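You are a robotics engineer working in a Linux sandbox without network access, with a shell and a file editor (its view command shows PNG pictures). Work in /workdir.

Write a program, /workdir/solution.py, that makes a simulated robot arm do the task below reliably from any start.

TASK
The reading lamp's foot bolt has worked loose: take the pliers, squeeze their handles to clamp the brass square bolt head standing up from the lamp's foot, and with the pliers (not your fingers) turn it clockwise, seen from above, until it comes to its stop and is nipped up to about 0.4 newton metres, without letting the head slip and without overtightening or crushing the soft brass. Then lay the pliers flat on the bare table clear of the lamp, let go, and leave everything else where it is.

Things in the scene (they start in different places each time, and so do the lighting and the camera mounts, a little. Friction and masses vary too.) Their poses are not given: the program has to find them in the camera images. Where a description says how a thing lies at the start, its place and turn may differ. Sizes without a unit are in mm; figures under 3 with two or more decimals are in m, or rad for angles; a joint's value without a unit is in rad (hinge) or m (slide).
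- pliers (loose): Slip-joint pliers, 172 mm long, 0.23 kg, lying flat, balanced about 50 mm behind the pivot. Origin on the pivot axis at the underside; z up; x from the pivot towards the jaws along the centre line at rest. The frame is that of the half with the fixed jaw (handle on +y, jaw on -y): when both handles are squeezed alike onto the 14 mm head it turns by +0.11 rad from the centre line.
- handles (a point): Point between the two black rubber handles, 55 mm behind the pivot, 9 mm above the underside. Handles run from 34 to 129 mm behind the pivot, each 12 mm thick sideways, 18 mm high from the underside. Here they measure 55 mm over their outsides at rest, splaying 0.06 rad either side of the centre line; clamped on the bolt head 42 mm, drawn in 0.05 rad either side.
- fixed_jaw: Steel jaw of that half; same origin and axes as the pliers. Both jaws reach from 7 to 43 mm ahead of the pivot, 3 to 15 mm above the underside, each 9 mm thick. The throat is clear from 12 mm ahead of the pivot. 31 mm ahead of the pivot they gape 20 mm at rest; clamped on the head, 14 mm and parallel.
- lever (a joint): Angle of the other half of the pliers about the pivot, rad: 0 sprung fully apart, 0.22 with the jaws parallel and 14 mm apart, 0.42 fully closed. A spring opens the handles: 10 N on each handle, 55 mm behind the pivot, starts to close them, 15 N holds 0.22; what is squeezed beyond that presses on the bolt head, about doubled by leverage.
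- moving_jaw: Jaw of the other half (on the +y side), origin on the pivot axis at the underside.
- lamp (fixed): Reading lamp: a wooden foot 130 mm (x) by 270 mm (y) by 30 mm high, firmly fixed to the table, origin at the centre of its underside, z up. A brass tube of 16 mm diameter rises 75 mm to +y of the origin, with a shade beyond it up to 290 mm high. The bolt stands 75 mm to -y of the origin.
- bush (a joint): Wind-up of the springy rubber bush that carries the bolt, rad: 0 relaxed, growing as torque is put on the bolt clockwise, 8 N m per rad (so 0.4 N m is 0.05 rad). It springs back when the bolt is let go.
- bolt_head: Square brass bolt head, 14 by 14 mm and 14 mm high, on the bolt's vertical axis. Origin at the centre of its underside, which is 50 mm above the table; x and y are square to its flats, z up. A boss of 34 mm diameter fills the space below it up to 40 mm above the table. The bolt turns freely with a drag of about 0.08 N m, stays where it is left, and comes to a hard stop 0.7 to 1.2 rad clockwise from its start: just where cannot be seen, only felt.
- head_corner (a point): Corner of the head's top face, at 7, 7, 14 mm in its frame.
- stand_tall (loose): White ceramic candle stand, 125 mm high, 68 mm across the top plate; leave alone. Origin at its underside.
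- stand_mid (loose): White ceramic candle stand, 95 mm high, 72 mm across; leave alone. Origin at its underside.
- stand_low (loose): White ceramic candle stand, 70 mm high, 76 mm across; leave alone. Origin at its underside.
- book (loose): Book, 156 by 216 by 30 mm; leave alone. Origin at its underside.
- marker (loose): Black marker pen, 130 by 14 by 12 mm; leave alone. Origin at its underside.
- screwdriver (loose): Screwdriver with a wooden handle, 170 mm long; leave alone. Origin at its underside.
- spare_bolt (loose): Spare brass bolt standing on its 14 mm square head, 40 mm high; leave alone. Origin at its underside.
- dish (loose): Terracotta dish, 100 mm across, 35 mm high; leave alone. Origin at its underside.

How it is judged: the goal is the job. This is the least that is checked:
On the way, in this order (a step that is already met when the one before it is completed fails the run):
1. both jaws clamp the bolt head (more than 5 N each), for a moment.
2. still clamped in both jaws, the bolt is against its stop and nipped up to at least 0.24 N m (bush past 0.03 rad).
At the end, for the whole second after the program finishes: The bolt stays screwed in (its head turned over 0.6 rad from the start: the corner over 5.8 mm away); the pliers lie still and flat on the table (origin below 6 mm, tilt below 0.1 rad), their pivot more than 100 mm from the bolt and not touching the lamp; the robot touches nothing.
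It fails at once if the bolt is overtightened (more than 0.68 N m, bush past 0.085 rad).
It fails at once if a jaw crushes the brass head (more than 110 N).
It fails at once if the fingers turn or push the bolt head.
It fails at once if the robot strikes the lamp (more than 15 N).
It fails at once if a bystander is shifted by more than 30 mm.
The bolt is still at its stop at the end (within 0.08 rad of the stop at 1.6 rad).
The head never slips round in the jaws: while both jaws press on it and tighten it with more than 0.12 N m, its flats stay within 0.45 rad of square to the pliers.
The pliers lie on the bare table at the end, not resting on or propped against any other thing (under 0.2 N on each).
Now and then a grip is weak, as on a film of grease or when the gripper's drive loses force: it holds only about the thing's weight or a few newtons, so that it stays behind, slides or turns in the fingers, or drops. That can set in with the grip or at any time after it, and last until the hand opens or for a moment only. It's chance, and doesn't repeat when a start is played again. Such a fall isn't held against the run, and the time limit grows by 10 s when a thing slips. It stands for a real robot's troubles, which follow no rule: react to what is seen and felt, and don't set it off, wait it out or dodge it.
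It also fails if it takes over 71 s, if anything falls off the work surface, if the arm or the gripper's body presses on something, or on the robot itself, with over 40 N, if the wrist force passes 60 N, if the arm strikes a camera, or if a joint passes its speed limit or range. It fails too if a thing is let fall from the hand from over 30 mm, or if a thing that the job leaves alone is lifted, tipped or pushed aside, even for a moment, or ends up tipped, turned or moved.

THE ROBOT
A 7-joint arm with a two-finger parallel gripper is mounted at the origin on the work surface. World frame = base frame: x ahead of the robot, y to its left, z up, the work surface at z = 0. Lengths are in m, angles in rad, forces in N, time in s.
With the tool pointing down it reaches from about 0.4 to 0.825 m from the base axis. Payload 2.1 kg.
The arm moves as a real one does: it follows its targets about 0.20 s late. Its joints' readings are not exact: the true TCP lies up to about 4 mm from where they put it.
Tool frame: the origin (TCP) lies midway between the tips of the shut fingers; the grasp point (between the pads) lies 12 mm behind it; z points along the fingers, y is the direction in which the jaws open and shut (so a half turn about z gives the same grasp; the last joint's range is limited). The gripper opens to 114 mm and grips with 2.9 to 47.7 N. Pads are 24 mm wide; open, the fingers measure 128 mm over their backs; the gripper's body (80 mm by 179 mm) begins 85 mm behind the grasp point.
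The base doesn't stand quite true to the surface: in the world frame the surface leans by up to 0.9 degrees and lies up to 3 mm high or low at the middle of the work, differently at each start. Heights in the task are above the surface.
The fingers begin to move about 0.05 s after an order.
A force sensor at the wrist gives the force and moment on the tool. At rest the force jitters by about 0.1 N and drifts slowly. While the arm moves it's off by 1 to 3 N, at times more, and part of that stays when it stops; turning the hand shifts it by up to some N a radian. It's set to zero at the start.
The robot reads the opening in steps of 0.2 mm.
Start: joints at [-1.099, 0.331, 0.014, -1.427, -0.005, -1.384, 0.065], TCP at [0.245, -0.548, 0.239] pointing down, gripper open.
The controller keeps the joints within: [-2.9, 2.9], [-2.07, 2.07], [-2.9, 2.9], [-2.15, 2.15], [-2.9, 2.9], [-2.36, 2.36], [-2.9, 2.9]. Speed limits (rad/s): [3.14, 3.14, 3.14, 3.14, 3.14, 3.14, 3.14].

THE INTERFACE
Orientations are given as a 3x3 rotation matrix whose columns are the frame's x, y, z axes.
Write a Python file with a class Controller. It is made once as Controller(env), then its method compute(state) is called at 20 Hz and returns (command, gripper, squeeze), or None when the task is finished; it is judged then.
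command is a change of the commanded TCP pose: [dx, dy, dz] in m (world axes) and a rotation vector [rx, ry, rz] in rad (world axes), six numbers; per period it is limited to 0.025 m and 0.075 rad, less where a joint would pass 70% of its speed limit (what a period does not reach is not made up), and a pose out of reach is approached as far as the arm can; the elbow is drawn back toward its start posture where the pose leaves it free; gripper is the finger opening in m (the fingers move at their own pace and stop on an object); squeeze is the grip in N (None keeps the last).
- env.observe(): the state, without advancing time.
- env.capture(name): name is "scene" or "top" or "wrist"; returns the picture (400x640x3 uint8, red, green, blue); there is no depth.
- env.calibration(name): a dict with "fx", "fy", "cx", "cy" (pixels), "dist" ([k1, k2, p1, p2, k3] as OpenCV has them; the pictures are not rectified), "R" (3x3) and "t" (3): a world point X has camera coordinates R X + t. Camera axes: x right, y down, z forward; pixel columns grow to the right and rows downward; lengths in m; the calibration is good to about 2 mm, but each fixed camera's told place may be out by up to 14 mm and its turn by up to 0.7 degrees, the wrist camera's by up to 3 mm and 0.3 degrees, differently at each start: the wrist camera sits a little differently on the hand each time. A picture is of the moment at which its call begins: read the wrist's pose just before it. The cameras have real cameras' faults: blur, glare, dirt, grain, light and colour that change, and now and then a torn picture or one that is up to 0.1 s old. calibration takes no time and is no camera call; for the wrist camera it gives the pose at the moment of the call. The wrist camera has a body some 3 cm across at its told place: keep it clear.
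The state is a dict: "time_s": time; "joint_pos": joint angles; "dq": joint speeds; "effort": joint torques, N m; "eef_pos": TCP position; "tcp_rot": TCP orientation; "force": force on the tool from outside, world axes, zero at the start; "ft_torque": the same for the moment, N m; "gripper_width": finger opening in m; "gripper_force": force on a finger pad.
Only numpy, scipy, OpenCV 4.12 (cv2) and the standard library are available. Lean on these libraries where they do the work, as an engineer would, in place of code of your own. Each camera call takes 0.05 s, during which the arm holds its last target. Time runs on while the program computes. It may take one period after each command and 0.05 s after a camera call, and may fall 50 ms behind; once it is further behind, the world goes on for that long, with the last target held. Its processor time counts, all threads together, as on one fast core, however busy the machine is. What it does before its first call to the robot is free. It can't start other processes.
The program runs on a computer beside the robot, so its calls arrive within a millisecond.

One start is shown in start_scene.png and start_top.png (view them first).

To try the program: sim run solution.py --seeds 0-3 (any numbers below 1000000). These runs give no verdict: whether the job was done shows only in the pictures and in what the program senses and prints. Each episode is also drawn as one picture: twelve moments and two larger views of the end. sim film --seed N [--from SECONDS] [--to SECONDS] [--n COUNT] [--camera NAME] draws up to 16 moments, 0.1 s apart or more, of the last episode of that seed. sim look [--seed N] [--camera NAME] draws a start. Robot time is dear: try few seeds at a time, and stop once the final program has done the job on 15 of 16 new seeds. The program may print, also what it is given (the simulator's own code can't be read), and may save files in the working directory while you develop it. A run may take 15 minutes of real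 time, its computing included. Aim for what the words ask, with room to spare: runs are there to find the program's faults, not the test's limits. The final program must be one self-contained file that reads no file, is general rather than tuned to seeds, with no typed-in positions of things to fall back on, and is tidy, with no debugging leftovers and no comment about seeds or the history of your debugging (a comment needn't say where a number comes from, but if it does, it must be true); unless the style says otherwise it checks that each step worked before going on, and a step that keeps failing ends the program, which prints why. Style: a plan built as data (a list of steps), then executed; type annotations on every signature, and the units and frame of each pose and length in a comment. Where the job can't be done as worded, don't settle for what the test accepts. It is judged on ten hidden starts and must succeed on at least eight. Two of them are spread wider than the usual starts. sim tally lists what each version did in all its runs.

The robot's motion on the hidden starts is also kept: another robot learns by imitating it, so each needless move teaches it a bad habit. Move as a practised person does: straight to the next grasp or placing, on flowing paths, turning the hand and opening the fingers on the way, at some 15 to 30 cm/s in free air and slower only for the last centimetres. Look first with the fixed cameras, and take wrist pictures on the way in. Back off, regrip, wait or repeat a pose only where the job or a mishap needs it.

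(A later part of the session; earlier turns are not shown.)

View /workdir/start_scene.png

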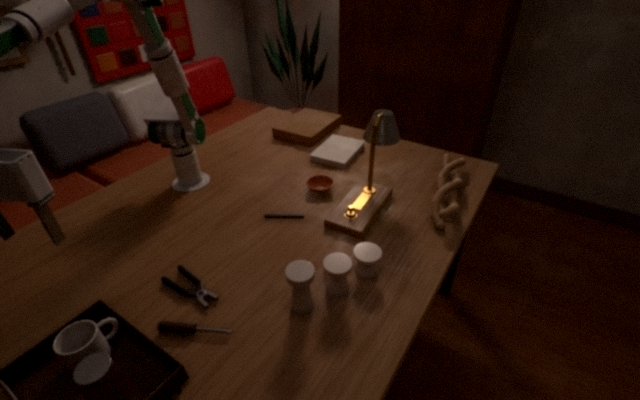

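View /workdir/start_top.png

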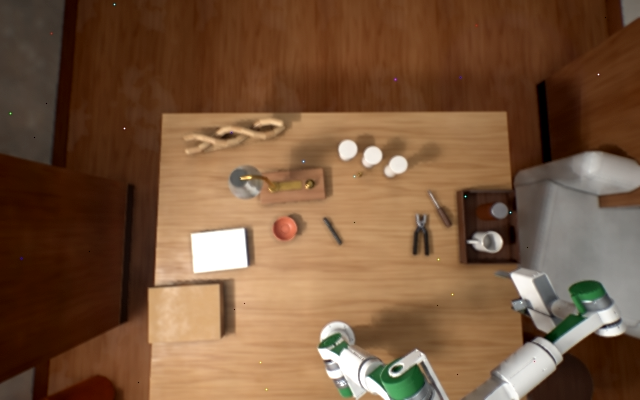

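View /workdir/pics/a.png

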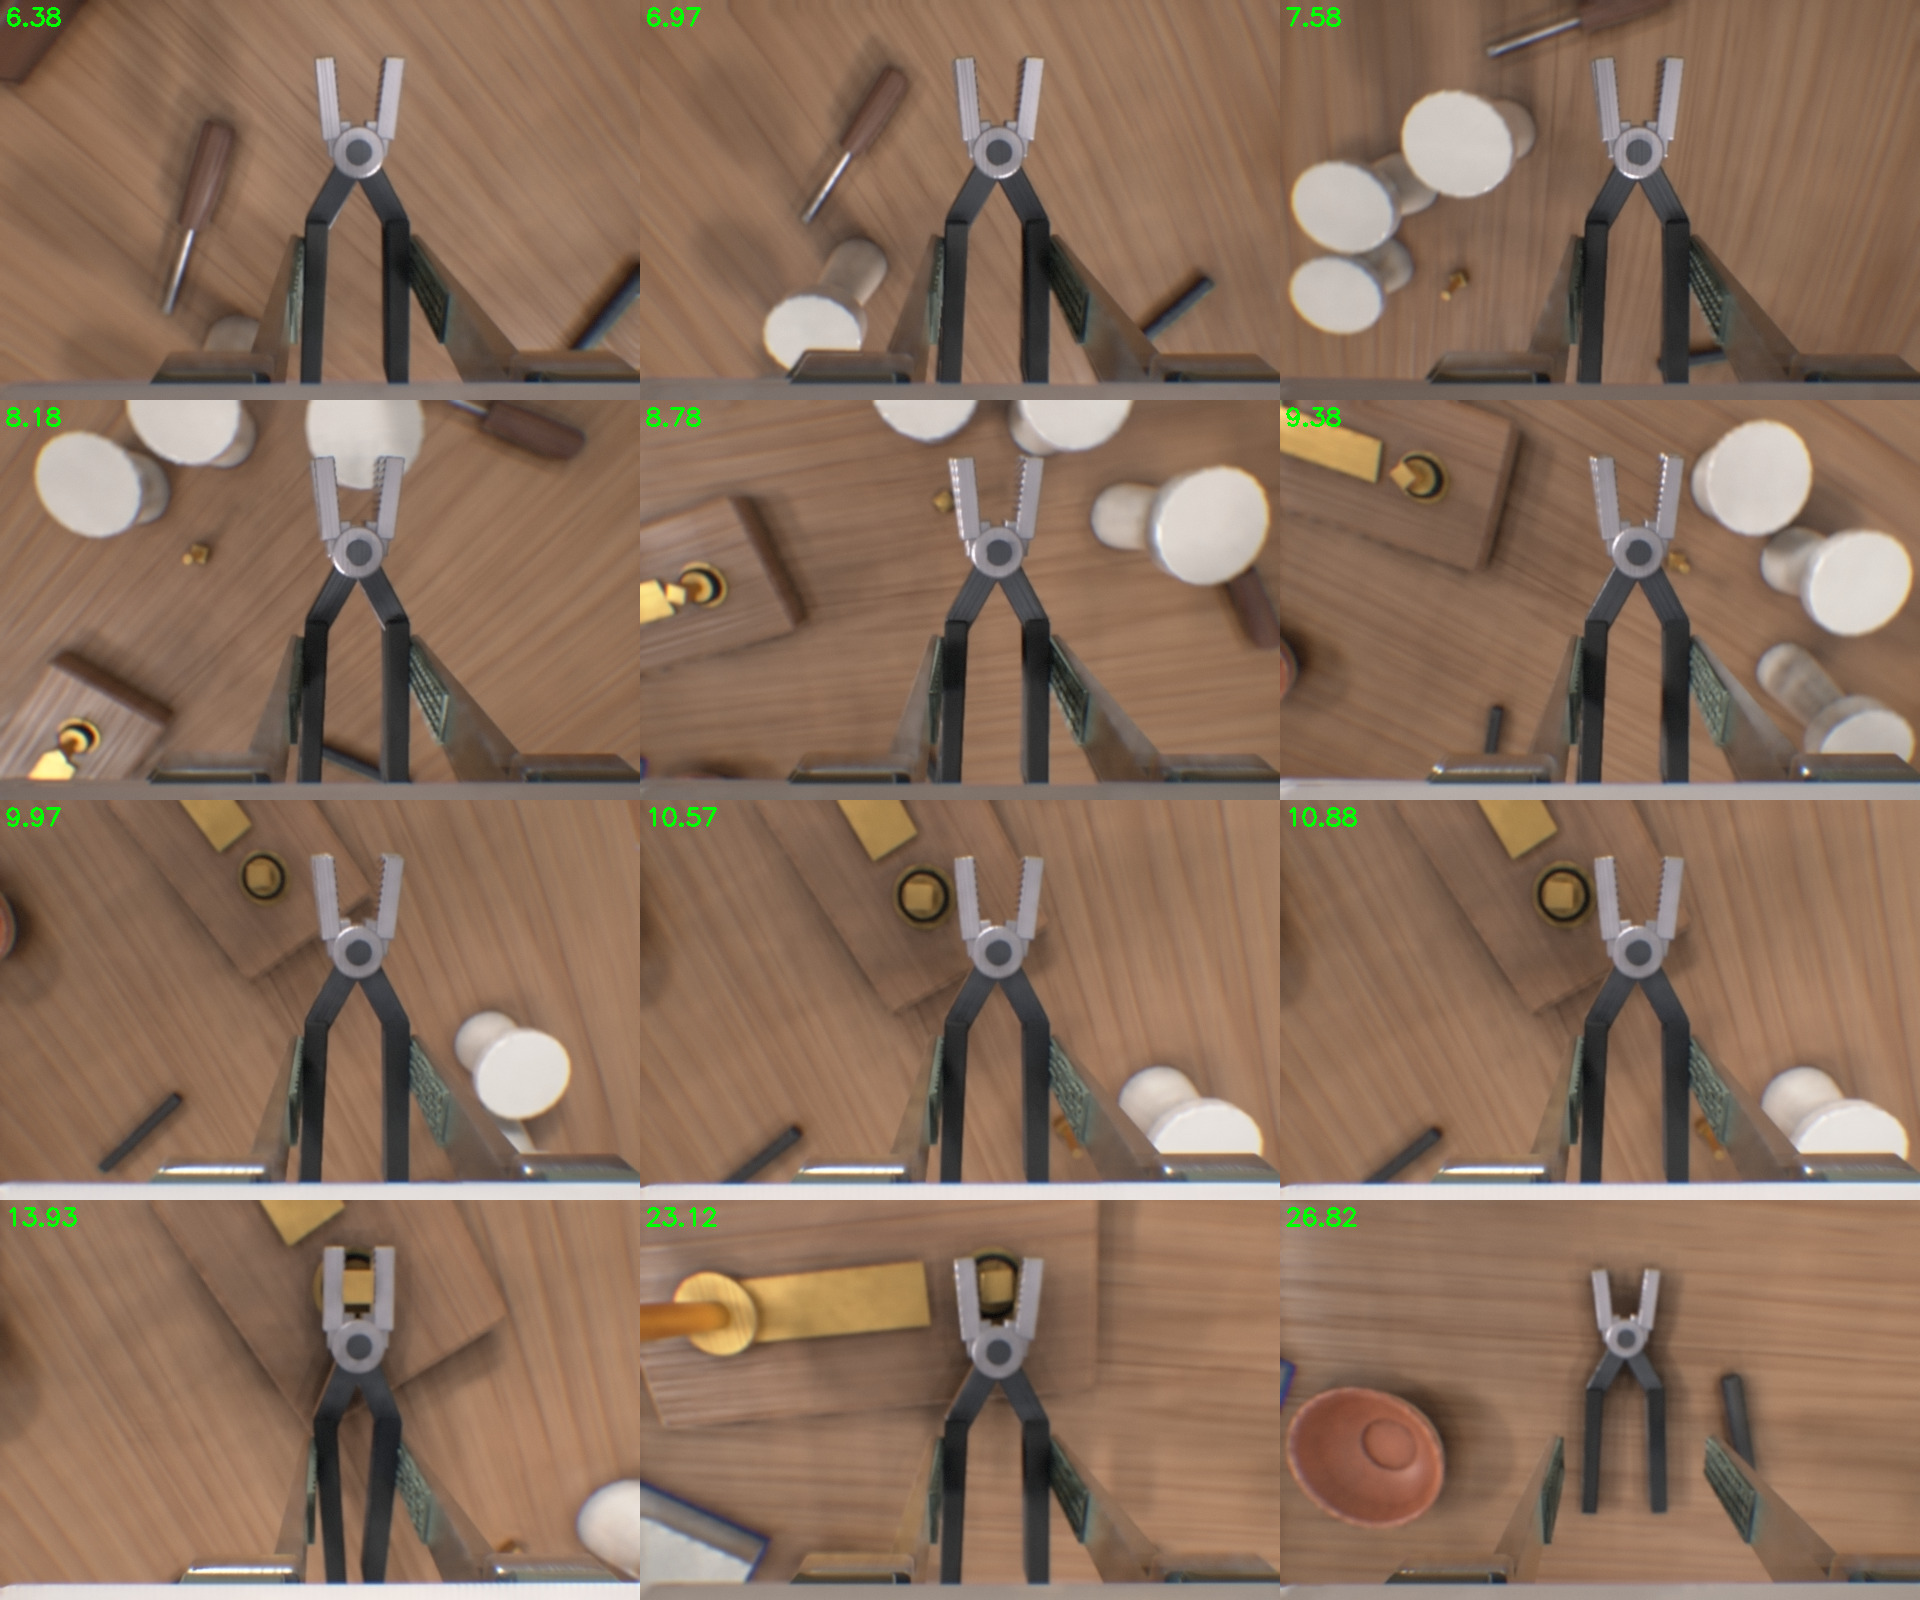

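```bash
cd /workdir; cat > dev/t3.py <<'E'
import sys,pickle,time;sys.path.insert(0,'.')
from solution import *
np.set_printoptions(precision=2,suppress=True,linewidth=200)
o=[]
for seed,t in[(0,6.5),(3,6.3),(3,5.4)]:
    N,P,L=pickle.load(open(f'data/r{seed}.pkl','rb'))
    _,st,c,im=[p for p in P if p[1]['time_s']>t][0];v=View(im,c);h=Arm.read(st);v.visible[-20:]=0
    O=pliers_outline(.03)
    f=fit_outline(v,O,compose(h,make_pose(.055,-.001,0)),np.array([.01,.01,.01,.1,1e-4,1e-4]),(8,6,4,3,3));print(compose(invert(h),f.pose)*1e3,f[1:])
    im=cv2.resize(im[30:400,285:435],None,fx=4,fy=4,interpolation=cv2.INTER_CUBIC)
    for u in search_lines(v,f.pose,O,np.zeros(1))[2][:,0]:cv2.circle(im,tuple(np.rint((u-[285,30])*4+1.5).astype(int)),2,(0,255,0),-1)
    o.append(im)
    # sensor height from contact wrench
    W=np.array([np.r_[l[1]['force']@rotation(l[2]),l[1]['ft_torque']@rotation(l[2])] for l in L if l[0] in('tighten','unclamp')]);D=W[5:]-W[:-5]
    print('h',1/np.linalg.lstsq(D[:,3:4],D[:,1],rcond=None)[0]*1e3,-1/np.linalg.lstsq(D[:,4:5],D[:,0],rcond=None)[0]*1e3)
cv2.imwrite('pics/a.png',np.hstack(o)[...,::-1])
E
python3 dev/t3.py;python3 dev/show.py 3 pliers;python3 dev/show.py 3 log 4.4 6 | awk 'NR%3==0'| tr -s ' '
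```

View /workdir/pics/a.png

```text
[ 57.54  -2.66  -2.12 -10.72   0.06  -0.02] (0.7017543859649122, 0.9193548387096774)
h [193.49] [192.27]
[55.31 -1.18 -5.17  7.26 -0.02  0.  ] (0.6052631578947368, 0.9193548387096774)
h [221.5] [210.91]
[55.49 -0.81 -2.74  1.64  0.   -0.  ] (0.6929824561403509, 0.9193548387096774)
h [221.5] [210.91]
== 3
2.17 pliers 0.5702 [ 0.4573 -0.3185 -0.0074  3.9679 -0.0006 -0.0019] 0.7426 0.8145
2.48 pliers 0.3732 [ 0.459  -0.3103 -0.0231  3.9361 -0.0009 -0.0008] 0.8824 0.2742
2.77 pliers 0.4885 [ 0.459  -0.3173 -0.0088  3.9541 -0.0003 -0.0013] 0.8235 0.6855
3.08 pliers 0.6670 [ 0.4602 -0.3156 -0.0127  3.9422 -0.0023 -0.0014] 0.7838 0.8952
3.38 pliers 0.7516 [ 0.4605 -0.3152 -0.0131  3.9319 -0.0019 -0.0004] 0.8548 1.0000
3.67 pliers 0.7520 [ 0.4598 -0.3162 -0.0081  3.933   0.001   0.0003] 0.8629 1.0000
3.98 pliers 0.7146 [ 0.4595 -0.3162 -0.0071  3.9331  0.0028  0.0006] 0.8226 1.0000
4.47 reach_pliers [ 499. -275.8 -0.1 -2354.8] [-0.1 -0.5 0.1] [-0. 0.01 0.01] 69.9 0.0
4.62 reach_pliers [ 498.8 -276.1 -3.1 -2353.6] [-0.3 -0.7 -0.2] [0.01 0.01 0.01] 69.9 0.0
4.78 grip_pliers [ 498.4 -276.9 -3.7 -2353.7] [-0.3 -0.8 -0.6] [-0. 0.02 0. ] 67.1 0.0
4.92 grip_pliers [ 498.4 -277.3 -3.8 -2352.3] [ 0.5 -0.6 -1.3] [ 0.01 -0.09 0.01] 54.6 8.6
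5.08 grip_pliers [ 498.4 -277.3 -3.9 -2351.9] [ 0.3 -0.9 -0.2] [ 0.03 -0.05 0.01] 53.7 9.2
5.22 grip_pliers [ 498.4 -277.3 -3.9 -2351.9] [ 0.3 -0.7 -0.2] [ 0.04 -0.07 0. ] 53.7 9.3
5.38 grip_pliers [ 498.4 -277.3 -3.9 -2351.9] [ 0.5 -0.6 -0.5] [ 0.06 -0.11 0.01] 53.7 9.2
5.58 carry_to_bolt [ 498.4 -277.3 -3.9 -2351.7] [ 1. -0.3 0.9] [ 0.12 -0.22 -0.01] 53.7 9.3
5.72 carry_to_bolt [ 496.8 -277.2 -3.8 -2343.5] [ 1.5 -1.4 -0.4] [-0.14 -0.33 0. ] 53.7 9.0
5.88 carry_to_bolt [ 489.8 -274.8 5.7 -2351.3] [-2. 1.2 -4.2] [ 0.07 0.11 -0. ] 53.7 8.6
```

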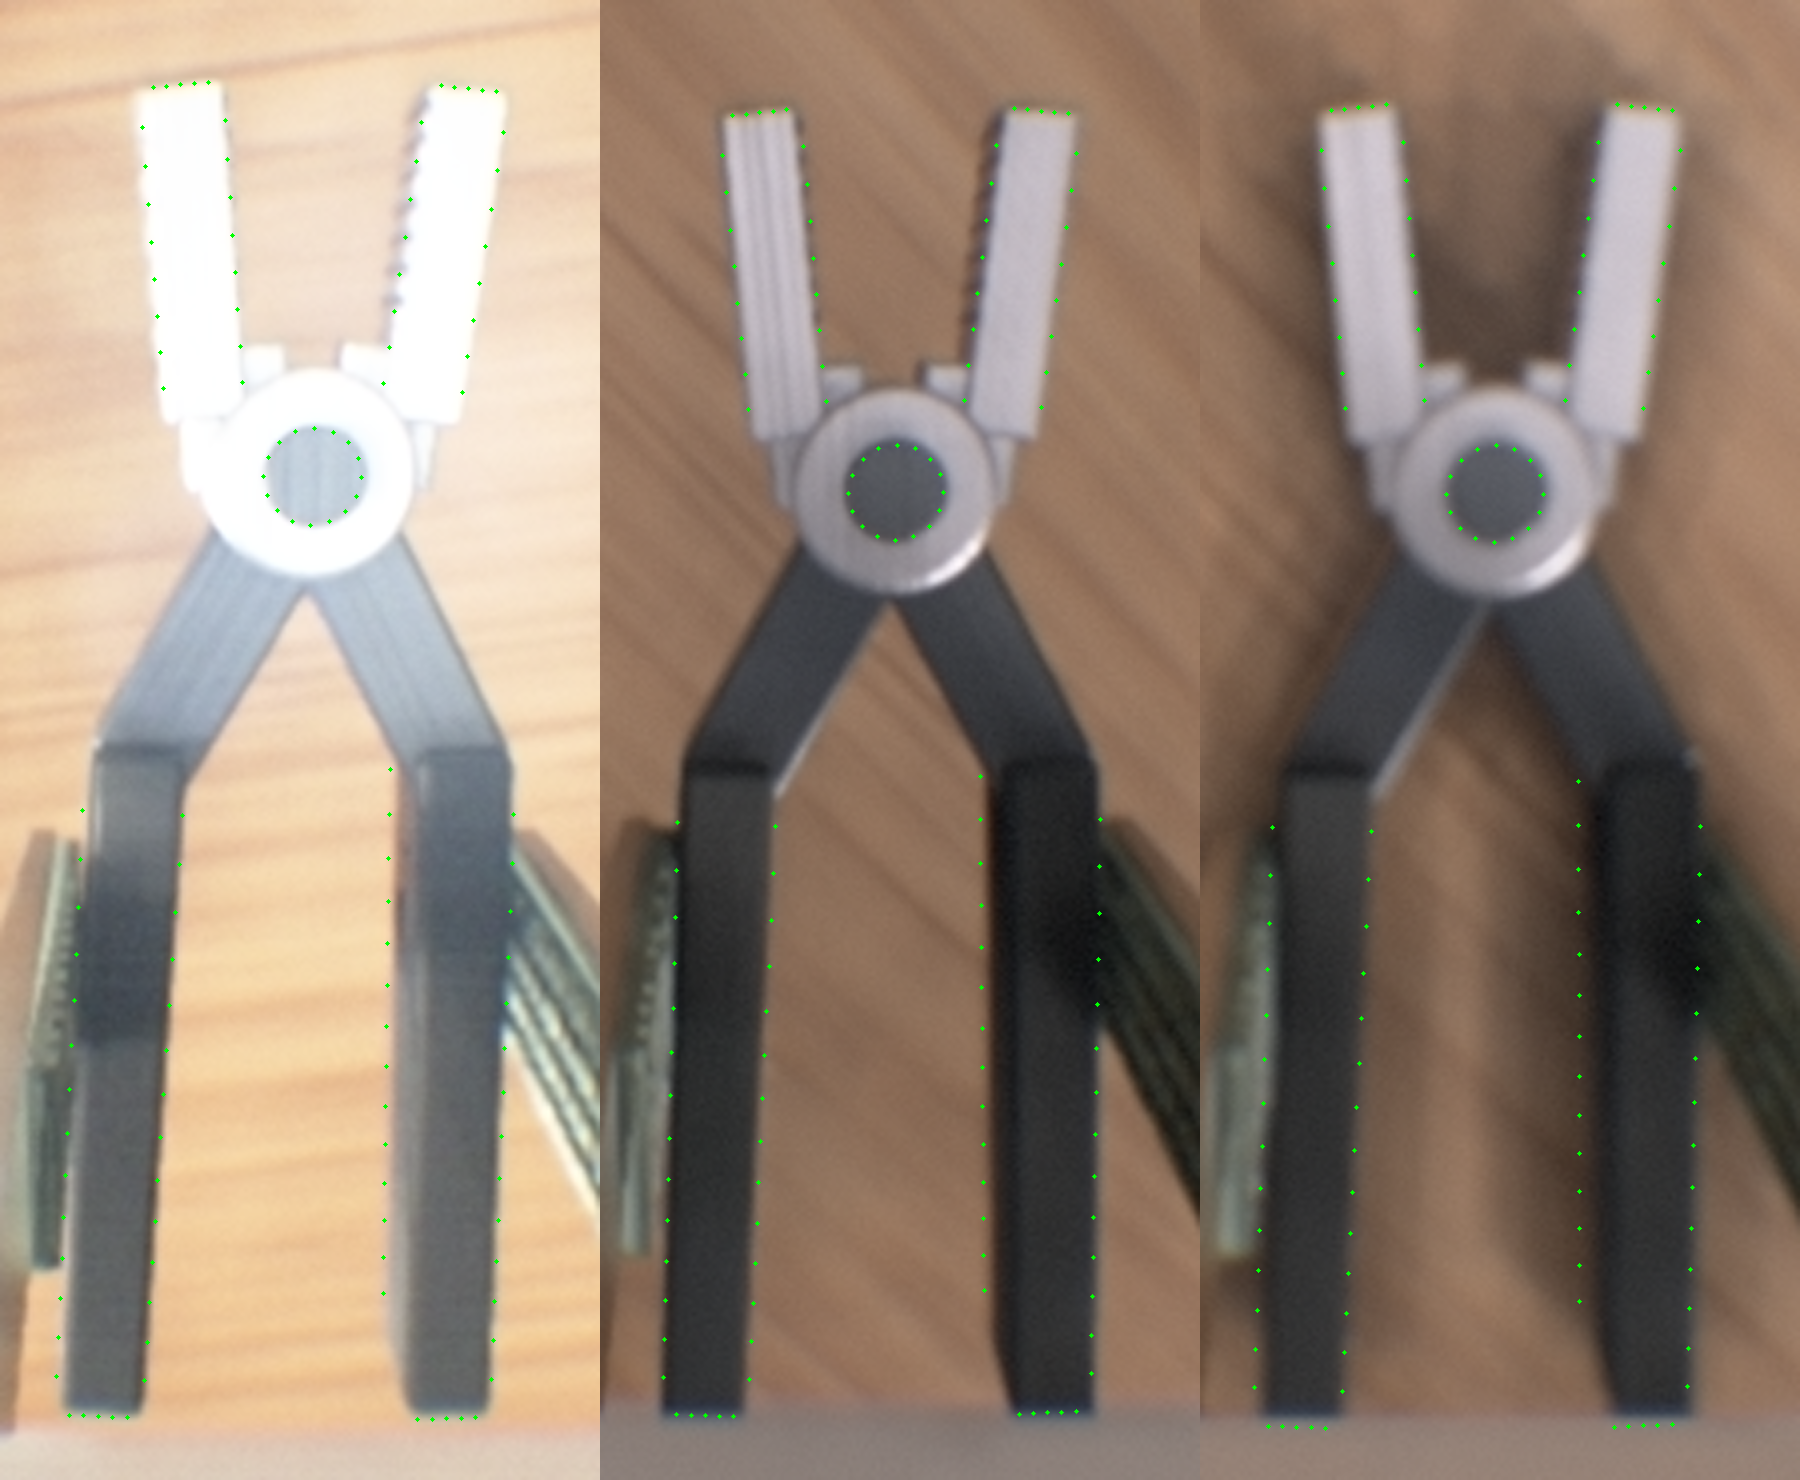

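```bash
cd /workdir; sim run dev/probe0.py --seeds 12-39 > dev/out.txt; awk '/^seed [0-9]+:/{s=$2;sub(":","",s)} /p0_/{system("mv "$1" data/s"s".pkl")}' dev/out.txt
cat > dev/t4.py <<'E'
import sys,pickle,time,inspect;sys.path.insert(0,'.')
import solution as S
from solution import *
np.set_printoptions(precision=2,suppress=True,linewidth=200)
exec(inspect.getsource(find_lamp).replace("float(total.max())","(total.max(),np.roll(total,-k,0)[7:-6].max())"))
o=[]
for i in range(40):
    d=pickle.load(open(f'data/s{i}.pkl','rb'));ims=[np.median(d[n][1],0).astype(np.uint8) for n in('top','scene')];top,sc=[View(im,d[n][0]) for im,n in zip(ims,('top','scene'))]
    A=Surroundings(top,sc);l=find_lamp(top,sc);p=find_pliers(top,TABLE,0,np.arange(60)*np.pi/30);p2=find_pliers(top,TABLE,0,p[0][3]+np.arange(6,55)*np.pi/30)
    g=A.choose_grip(p[0]);free,gaps=A.free_turns(A.lamp,invert(g));h=compose(p[0],g)
    print(i,l[0][[0,1,3]],np.array(l[1]),p[0][[0,1,3]],'%.2f %.2f'%(p[1],p2[1]),'rel %.2f lean %.1f room %.3f okdeg %d'%(wrap(h[3]-np.arctan2(h[1],h[0])),g[4],A.room(h),2*(free>=1.3).sum()),A.stands[:,1])
    im=np.clip(ims[0]*min(110/np.median(ims[0][110:320,160:480]),4) if np.median(ims[0][110:320,160:480])<110 else ims[0],0,255).astype(np.uint8)
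    im=cv2.resize(im[110:310,200:480],None,fx=1.4,fy=1.4);f=lambda P:np.rint((top.project(P)-[200,110])*1.4).astype(np.int32)
    for r,col in zip(A.stands,[(255,0,0),(0,160,0),(0,0,255)]):cv2.circle(im,tuple(f(r[[0,1,3]])),4,col,-1)
    cv2.polylines(im,[f(place(A.lamp,np.array([[0,0,.03],[0,.15,.03],[0,.15,.25]])))],False,(0,255,255))
    cv2.arrowedLine(im,*map(tuple,f(place(p[0],np.array([[-.1,0,.01],[.04,0,.01]])))),(0,255,0))
    sp=A.choose_spot(compose(make_pose(*A.lamp[:3],.3),make_pose(-.031)),invert(g))
    cv2.polylines(im,[f(place(sp,prism(rectangle(-.129,.043,-.04,.04),0,0)))],True,(255,0,255))
    o.append(im)
cv2.imwrite('pics/a.png',np.vstack([np.hstack(o[k:k+5]) for k in range(0,40,5)])[...,::-1])
E
python3 dev/t4.py
cat > dev/t5.py <<'E'
import sys,pickle,time;sys.path.insert(0,'.')
from solution import *
np.set_printoptions(precision=1,suppress=True,linewidth=200)
def OL(lever,hi,ji,top,drop,pz):
    parts=pliers_parts(lever)
    def ins(o,d):o[:,:2]-=d*o[:,3:5];return o
    return np.vstack([ins(box_outline(p,top,drop,(14,0,14,5)),hi) for p in parts["handle"]]+[ins(box_outline(p,.015,0,(8,5,8,0)),ji) for p in parts["jaw"]]+[circle_outline(.0058,pz,0,16)])
for par in [(0,0,.018,.018,.018),(.0004,0,.017,.015,.019),(.0004,.0002,.0165,.014,.020),(.0003,0.0001,.016,.014,.020)]:
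  print(par)
  for n in [562,644,597,365]:
    l,p,log,pics=pickle.load(open(f'data/w_{n}.pkl','rb'));g=make_pose(p[0],p[1],0,p[2]);R=[]
    for tag,st,c,im in pics:
        if tag in('p1','p2'):
            v=View(im,c);q,s=find_pliers(v,Grid(place(g,np.array([-.043,0,0])),.135,.003),0,g[3]+np.arange(-3,4)*.06)
            f=fit_outline(v,OL(0,*par),q,np.array([.01,.01,.01,.1,.003,.003]),(8,6,4,3,2.5));f2=fit_outline(v,OL(0,*par),q,np.array([.01,.01,.02,.1,.2,.2]),(8,6,4,3,2.5));R.append((f.pose[2]*1e3,f.matched*100,f2.pose[4]*100,f2.pose[5]*100))
    R=np.array(R);print(R[:,0],R[:,1:].mean(0),R[:,2:].std(0))
  for seed,t0,t1 in[(0,5.3,8.7),(3,5.4,10.9)]:
    N,P,L=pickle.load(open(f'data/r{seed}.pkl','rb'));R=[]
    for _,st,c,im in P:
      if t0<st['time_s']<t1:
        v=View(im,c);h=Arm.read(st);v.visible[-30:]=0
        f=fit_outline(v,OL(.035,*par)-[-.06,0,.009,0,0,0],compose(h,make_pose(-.004,-.001,.007)),np.array([.01,.01,.01,.1,.2,.003]),(7,4,3,2.5));R.append(np.r_[compose(invert(h),f.pose)*1e3,f[1]*100])
    print(np.mean(R,0),np.std(R,0))
E
python3 dev/t5.py
```

View /workdir/pics/a.png

```text
0 [ 0.62  0.04 -0.79] [0.77 0.57] [ 0.53 -0.28  6.18] 0.77 0.60 rel 0.41 lean 0.0 room 0.048 okdeg 138 [-0.24 -0.17 -0.01]
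1 [0.57 0.26 0.79] [0.68 0.51] [ 0.38 -0.18  4.4 ] 0.75 0.55 rel -1.57 lean 0.0 room 0.085 okdeg 192 [-0.25 -0.16 -0.  ]
2 [ 0.61  0.15 -0.26] [0.47 0.38] [ 0.56 -0.18  2.62] 0.64 0.38 rel 2.95 lean 0.2 room 0.019 okdeg 188 [-0.29 -0.14 -0.03]
3 [0.65 0.13 0.17] [0.7  0.53] [ 0.46 -0.33  3.98] 0.73 0.48 rel -1.78 lean 0.0 room 0.066 okdeg 190 [-0.26 -0.19 -0.1 ]
4 [0.61 0.06 0.09] [0.72 0.56] [ 0.5  -0.18  4.82] 0.61 0.44 rel -1.21 lean 0.0 room 0.065 okdeg 78 [-0.24 -0.15 -0.07]
5 [ 0.61  0.06 -0.09] [0.62 0.5 ] [ 0.46 -0.14  5.55] 0.74 0.51 rel -0.49 lean 0.0 room 0.097 okdeg 100 [-0.22 -0.13 -0.  ]
6 [ 0.64 -0.01 -0.44] [0.79 0.56] [ 0.64 -0.33  4.61] 0.62 0.42 rel -1.27 lean 0.5 room 0.003 okdeg 120 [-0.27 -0.15  0.01]
7 [0.64 0.15 0.  ] [0.69 0.52] [ 0.45 -0.29  4.4 ] 0.74 0.49 rel -1.40 lean 0.0 room 0.077 okdeg 190 [-0.23 -0.18 -0.06]
8 [0.63 0.03 0.09] [0.71 0.62] [ 0.54 -0.23  4.71] 0.81 0.55 rel -1.25 lean 0.0 room 0.066 okdeg 62 [-0.29 -0.18 -0.1 ]
9 [0.6  0.16 0.35] [0.67 0.54] [ 0.6  -0.17  5.24] 0.73 0.49 rel -0.84 lean 0.0 room 0.062 okdeg 190 [-0.23 -0.15 -0.01]
10 [ 0.63  0.13 -0.09] [0.83 0.56] [ 0.53 -0.18  2.51] 0.75 0.49 rel 2.86 lean 0.1 room 0.016 okdeg 66 [-0.24 -0.15 -0.04]
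11 [ 0.47 -0.02 -0.17] [0.6 0.5] [ 0.37 -0.21  3.35] 0.63 0.48 rel -2.49 lean 0.0 room 0.130 okdeg 190 [-0.26 -0.14 -0.03]
12 [ 0.7   0.04 -0.09] [0.52 0.41] [ 0.49 -0.11  1.36] 0.66 0.47 rel 1.70 lean 0.0 room 0.114 okdeg 74 [-0.26 -0.15 -0.07]
13 [ 0.6   0.14 -0.61] [0.61 0.44] [ 0.44 -0.14  3.87] 0.70 0.51 rel -2.20 lean 0.0 room 0.090 okdeg 192 [-0.21 -0.14 -0.02]
14 [0.55 0.19 0.17] [0.66 0.52] [ 0.36 -0.32  3.67] 0.70 0.53 rel -2.00 lean 0.0 room 0.169 okdeg 190 [-0.24 -0.15 -0.04]
15 [0.63 0.22 0.17] [0.69 0.5 ] [ 0.5  -0.24  2.09] 0.69 0.49 rel 2.60 lean 0.0 room 0.057 okdeg 190 [-0.29 -0.15 -0.03]
16 [0.57 0.04 0.  ] [0.7  0.55] [ 0.55 -0.19  1.68] 0.67 0.47 rel 2.09 lean 0.0 room 0.041 okdeg 88 [-0.22 -0.02 -0.05]
17 [ 0.57 -0.02 -0.44] [0.74 0.6 ] [ 0.58 -0.25  0.52] 0.78 0.48 rel 1.00 lean 0.0 room 0.076 okdeg 146 [-0.24 -0.16 -0.01]
18 [ 0.64  0.16 -0.17] [0.64 0.46] [ 0.5  -0.3   4.71] 0.76 0.58 rel -1.12 lean 0.0 room 0.124 okdeg 64 [-0.23 -0.12 -0.02]
19 [ 0.46  0.19 -0.44] [0.7  0.48] [ 0.48 -0.24  4.29] 0.71 0.52 rel -1.63 lean 0.0 room 0.100 okdeg 192 [-0.27 -0.13  0.  ]
20 [0.48 0.19 0.  ] [0.67 0.46] [ 0.46 -0.32  0.94] 0.80 0.58 rel 1.65 lean 0.0 room 0.145 okdeg 190 [-0.29 -0.2  -0.07]
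21 [ 0.55  0.23 -0.44] [0.63 0.46] [ 0.61 -0.24  0.21] 0.70 0.51 rel 0.63 lean 0.0 room 0.043 okdeg 192 [-0.24 -0.11 -0.02]
22 [0.6  0.09 0.26] [0.71 0.55] [ 0.44 -0.14  3.46] 0.61 0.44 rel -2.59 lean 0.0 room 0.093 okdeg 72 [-0.28 -0.18 -0.04]
23 [ 0.52  0.12 -0.26] [0.73 0.5 ] [ 0.63 -0.18  1.57] 0.55 0.39 rel 1.94 lean 0.5 room -0.008 okdeg 244 [-0.25 -0.14 -0.04]
24 [0.52 0.19 0.  ] [0.59 0.43] [ 0.57 -0.06  1.05] 0.72 0.50 rel 1.25 lean 0.0 room 0.060 okdeg 190 [-0.24 -0.15 -0.04]
25 [0.57 0.02 0.17] [0.58 0.49] [ 0.48 -0.23  4.29] 0.79 0.48 rel -1.65 lean 0.0 room 0.074 okdeg 80 [-0.3  -0.15 -0.06]
26 [0.57 0.09 0.44] [0.82 0.67] [ 0.56 -0.08  0.52] 0.73 0.57 rel 0.73 lean 0.0 room 0.093 okdeg 64 [-0.28 -0.14 -0.01]
27 [ 0.58  0.12 -0.17] [0.93 0.68] [ 0.52 -0.04  1.78] 0.71 0.50 rel 1.96 lean 0.0 room 0.066 okdeg 190 [-0.25 -0.13 -0.05]
28 [ 0.55  0.11 -0.61] [0.76 0.54] [ 0.53 -0.2   3.77] 0.82 0.47 rel -2.23 lean 0.1 room 0.020 okdeg 188 [-0.19 -0.05 -0.07]
29 [ 0.63  0.09 -0.35] [0.78 0.6 ] [ 0.52 -0.17  3.35] 0.62 0.39 rel -2.66 lean 0.0 room 0.064 okdeg 98 [-0.28 -0.17 -0.03]
30 [ 0.56 -0.    0.  ] [0.71 0.55] [ 0.45 -0.21  3.87] 0.67 0.33 rel -2.07 lean 0.0 room 0.111 okdeg 88 [-0.25 -0.15 -0.02]
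31 [0.69 0.05 0.09] [0.56 0.39] [ 0.55 -0.22  5.86] 0.82 0.59 rel -0.04 lean 0.0 room 0.119 okdeg 60 [-0.3  -0.19 -0.1 ]
32 [0.66 0.07 0.  ] [0.64 0.5 ] [ 0.66 -0.19  5.86] 0.77 0.58 rel -0.15 lean 0.0 room 0.036 okdeg 64 [-0.26 -0.12 -0.03]
33 [ 0.52  0.16 -0.09] [0.64 0.41] [ 0.53 -0.35  5.65] 0.65 0.48 rel -0.05 lean 0.0 room 0.113 okdeg 192 [-0.29 -0.17 -0.02]
34 [ 0.53  0.02 -0.17] [0.81 0.65] [ 0.46 -0.24  4.71] 0.55 0.37 rel -1.19 lean 0.0 room 0.081 okdeg 110 [-0.25 -0.13 -0.04]
35 [0.51 0.2  0.09] [0.81 0.63] [ 0.43 -0.24  6.18] 0.72 0.54 rel 0.45 lean 0.0 room 0.107 okdeg 192 [-0.3  -0.17 -0.05]
36 [ 0.44  0.01 -0.52] [0.67 0.46] [ 0.64 -0.19  5.76] 0.66 0.52 rel -0.26 lean 0.0 room 0.030 okdeg 190 [-0.28 -0.15 -0.08]
37 [ 0.68  0.14 -0.09] [0.67 0.51] [ 0.45 -0.24  1.99] 0.82 0.46 rel 2.54 lean 0.0 room 0.136 okdeg 60 [-0.24 -0.12 -0.02]
38 [ 0.55 -0.02 -0.09] [0.69 0.49] [ 0.5  -0.17  0.84] 0.68 0.46 rel 1.27 lean 0.0 room 0.094 okdeg 90 [-0.23 -0.13 -0.01]
39 [ 0.56  0.06 -0.44] [0.72 0.53] [ 0.55 -0.14  1.99] 0.76 0.60 rel 2.31 lean 0.0 room 0.064 okdeg 192 [-0.25 -0.13 -0.03]
(0, 0, 0.018, 0.018, 0.018)
[-11.6 -10.2  -9.   -7.4  -7.8  -8.3  -8.   -8. ] [86.1 -2.1 -7.5] [1.  2.2]
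[-4.6 -3.1 -2.  -1.6 -1.8 -1.9 -2.6 -2.1] [81.2 -2.1 -2.8] [0.9 1.2]
[-7.6 -6.9 -5.1 -4.2 -4.4 -4.5 -4.3 -4.6] [82.5 -3.4 -6.2] [0.8 1.7]
[-10.7  -8.7  -7.2  -7.3  -5.5  -7.9  -8.1  -7.8] [82.   0.   3.3] [3.2 0.9]
[ -2.   -1.7   8.2 -11.7 -15.   -0.1  72.2] [ 0.5  0.1  0.5  3.7 17.5  0.1  7. ]
[-4.5 -1.1  6.7  4.7 25.8 -0.2 69. ] [ 0.3  0.3  1.4  6.6 31.4  0.2  4.4]
(0.0004, 0, 0.017, 0.015, 0.019)
[-9.3 -8.1 -7.2 -5.7 -6.1 -6.6 -6.1 -6.4] [96.3 -0.6 -3.7] [0.9 0.9]
[-2.9 -1.4 -0.5 -0.1 -0.5 -0.3 -0.8 -0.6] [88.5 -0.7 -3. ] [0.9 1.4]
[-5.5 -4.8 -2.8 -2.6 -2.7 -2.8 -2.6 -2.9] [92.3 -2.1 -4.3] [0.8 2.1]
[-8.7 -6.9 -5.6 -5.6 -6.9 -6.5 -6.8 -6.3] [88.  -1.4  1.8] [1.2 1.5]
[-2.  -2.1  8.5 -8.1 -6.8 -0.2 85.5] [ 0.5  0.1  0.5  3.7 18.   0.3  7.7]
[-4.5 -1.1  8.6  5.9 46.6 -0.5 82.4] [ 0.3  0.1  0.4  4.1 22.6  0.3  6.9]
(0.0004, 0.0002, 0.0165, 0.014, 0.02)
[-8.6 -7.5 -6.4 -5.  -5.5 -5.8 -5.6 -5.5] [91.7 -0.8 -3.3] [1.  0.8]
[-2.1 -0.6  0.4  0.7  0.1  0.3 -0.1  0. ] [87.  -0.8 -2.5] [1.  0.9]
[-4.5 -3.9 -2.2 -2.  -2.1 -2.3 -2.  -2.3] [91.8 -1.8 -4.1] [0.8 2. ]
[-7.9 -6.1 -4.7 -5.  -6.4 -5.9 -6.3 -5.9] [83.4 -0.7  1.4] [1.3 1.3]
[-1.8 -2.   8.9 -7.9 -6.9 -0.  82.7] [ 0.5  0.2  0.7  2.8 17.7  0.3  8.8]
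[-4.4 -1.1  9.1  5.4 48.8 -0.4 86.3] [ 0.2  0.1  0.3  2.7 16.4  0.3  7.6]
(0.0003, 0.0001, 0.016, 0.014, 0.02)
[-8.5 -7.5 -6.4 -4.9 -5.3 -5.9 -5.4 -5.6] [94.3 -0.2 -3.6] [0.9 0.6]
[-2.  -0.5  0.5  0.9  0.3  0.6  0.1  0.2] [87.  -0.2 -3.2] [1.  1.3]
[-4.6 -4.  -2.2 -1.7 -1.9 -2.  -1.8 -2. ] [91.5 -1.5 -4.5] [0.8 1.9]
[-7.8 -6.  -4.7 -4.8 -6.1 -5.8 -6.2 -5.8] [85.1 -0.4  2.1] [1.3 1.4]
[-1.9 -2.   9.2 -9.   0.4 -0.4 84.2] [ 0.5  0.1  0.6  3.7 17.6  0.3  7.6]
[-4.5 -1.1  9.1  5.5 52.3 -0.7 82.1] [ 0.2  0.1  0.5  3.6 20.   0.3  7.1]
```

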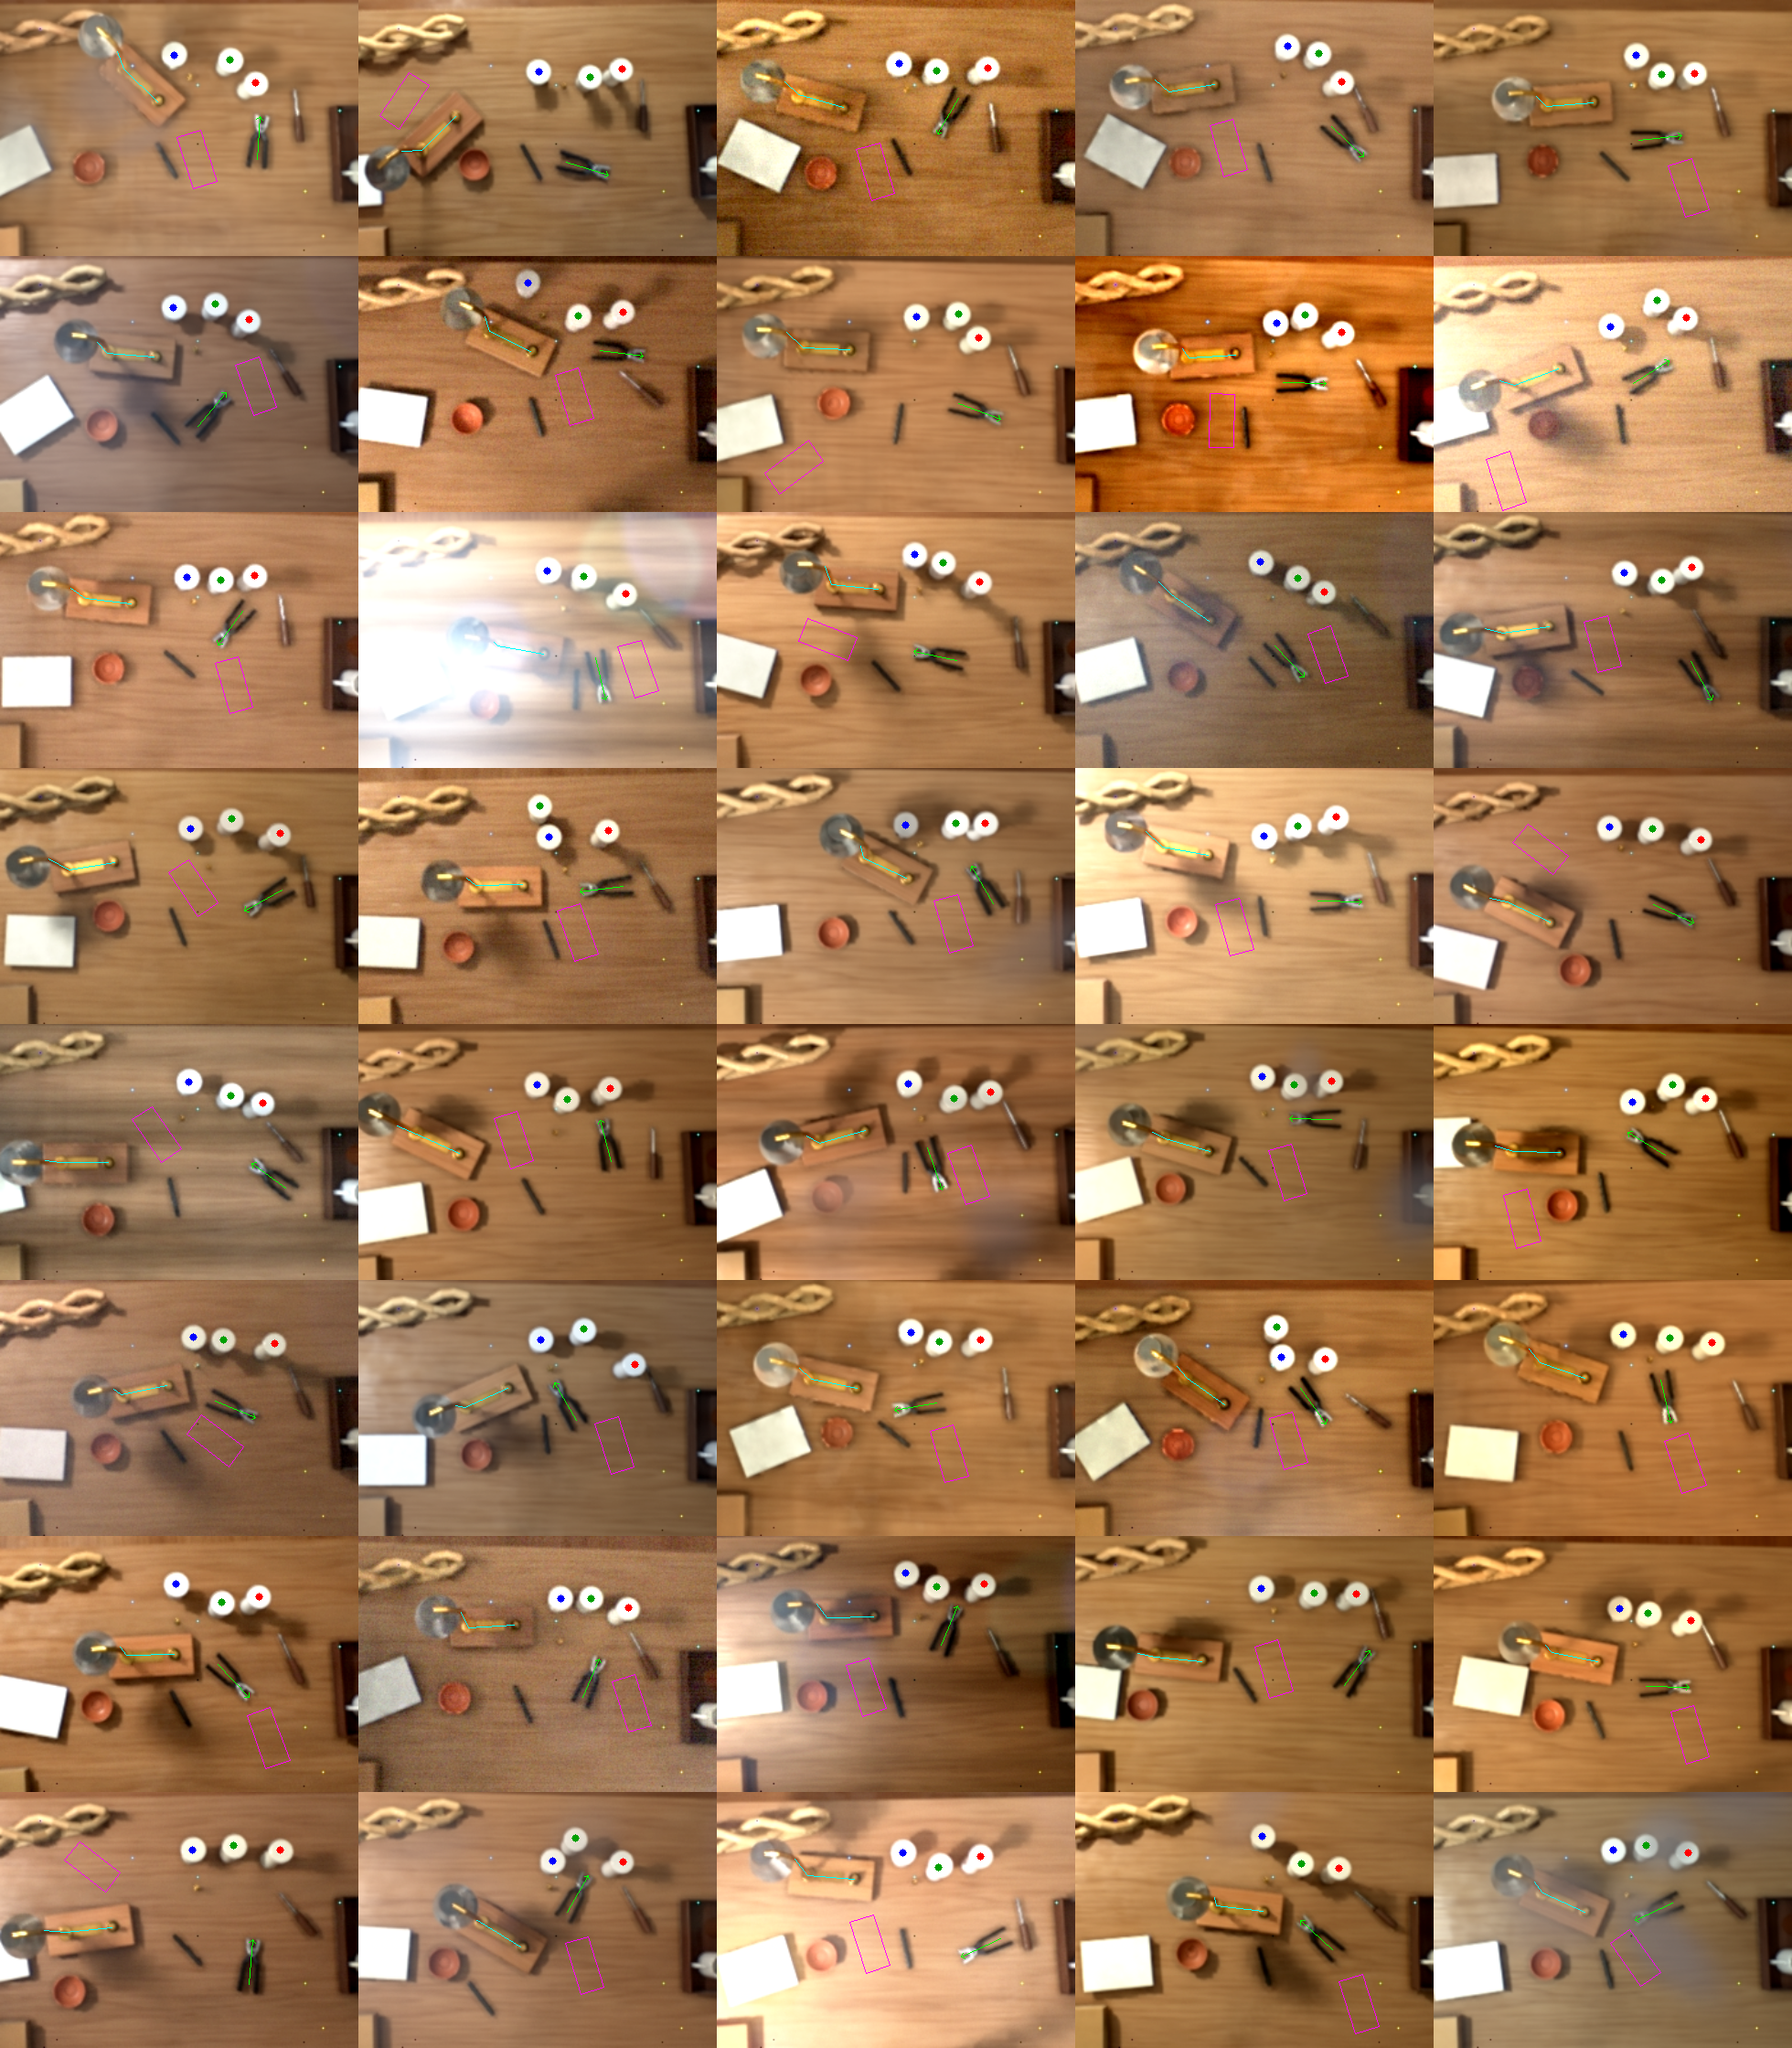

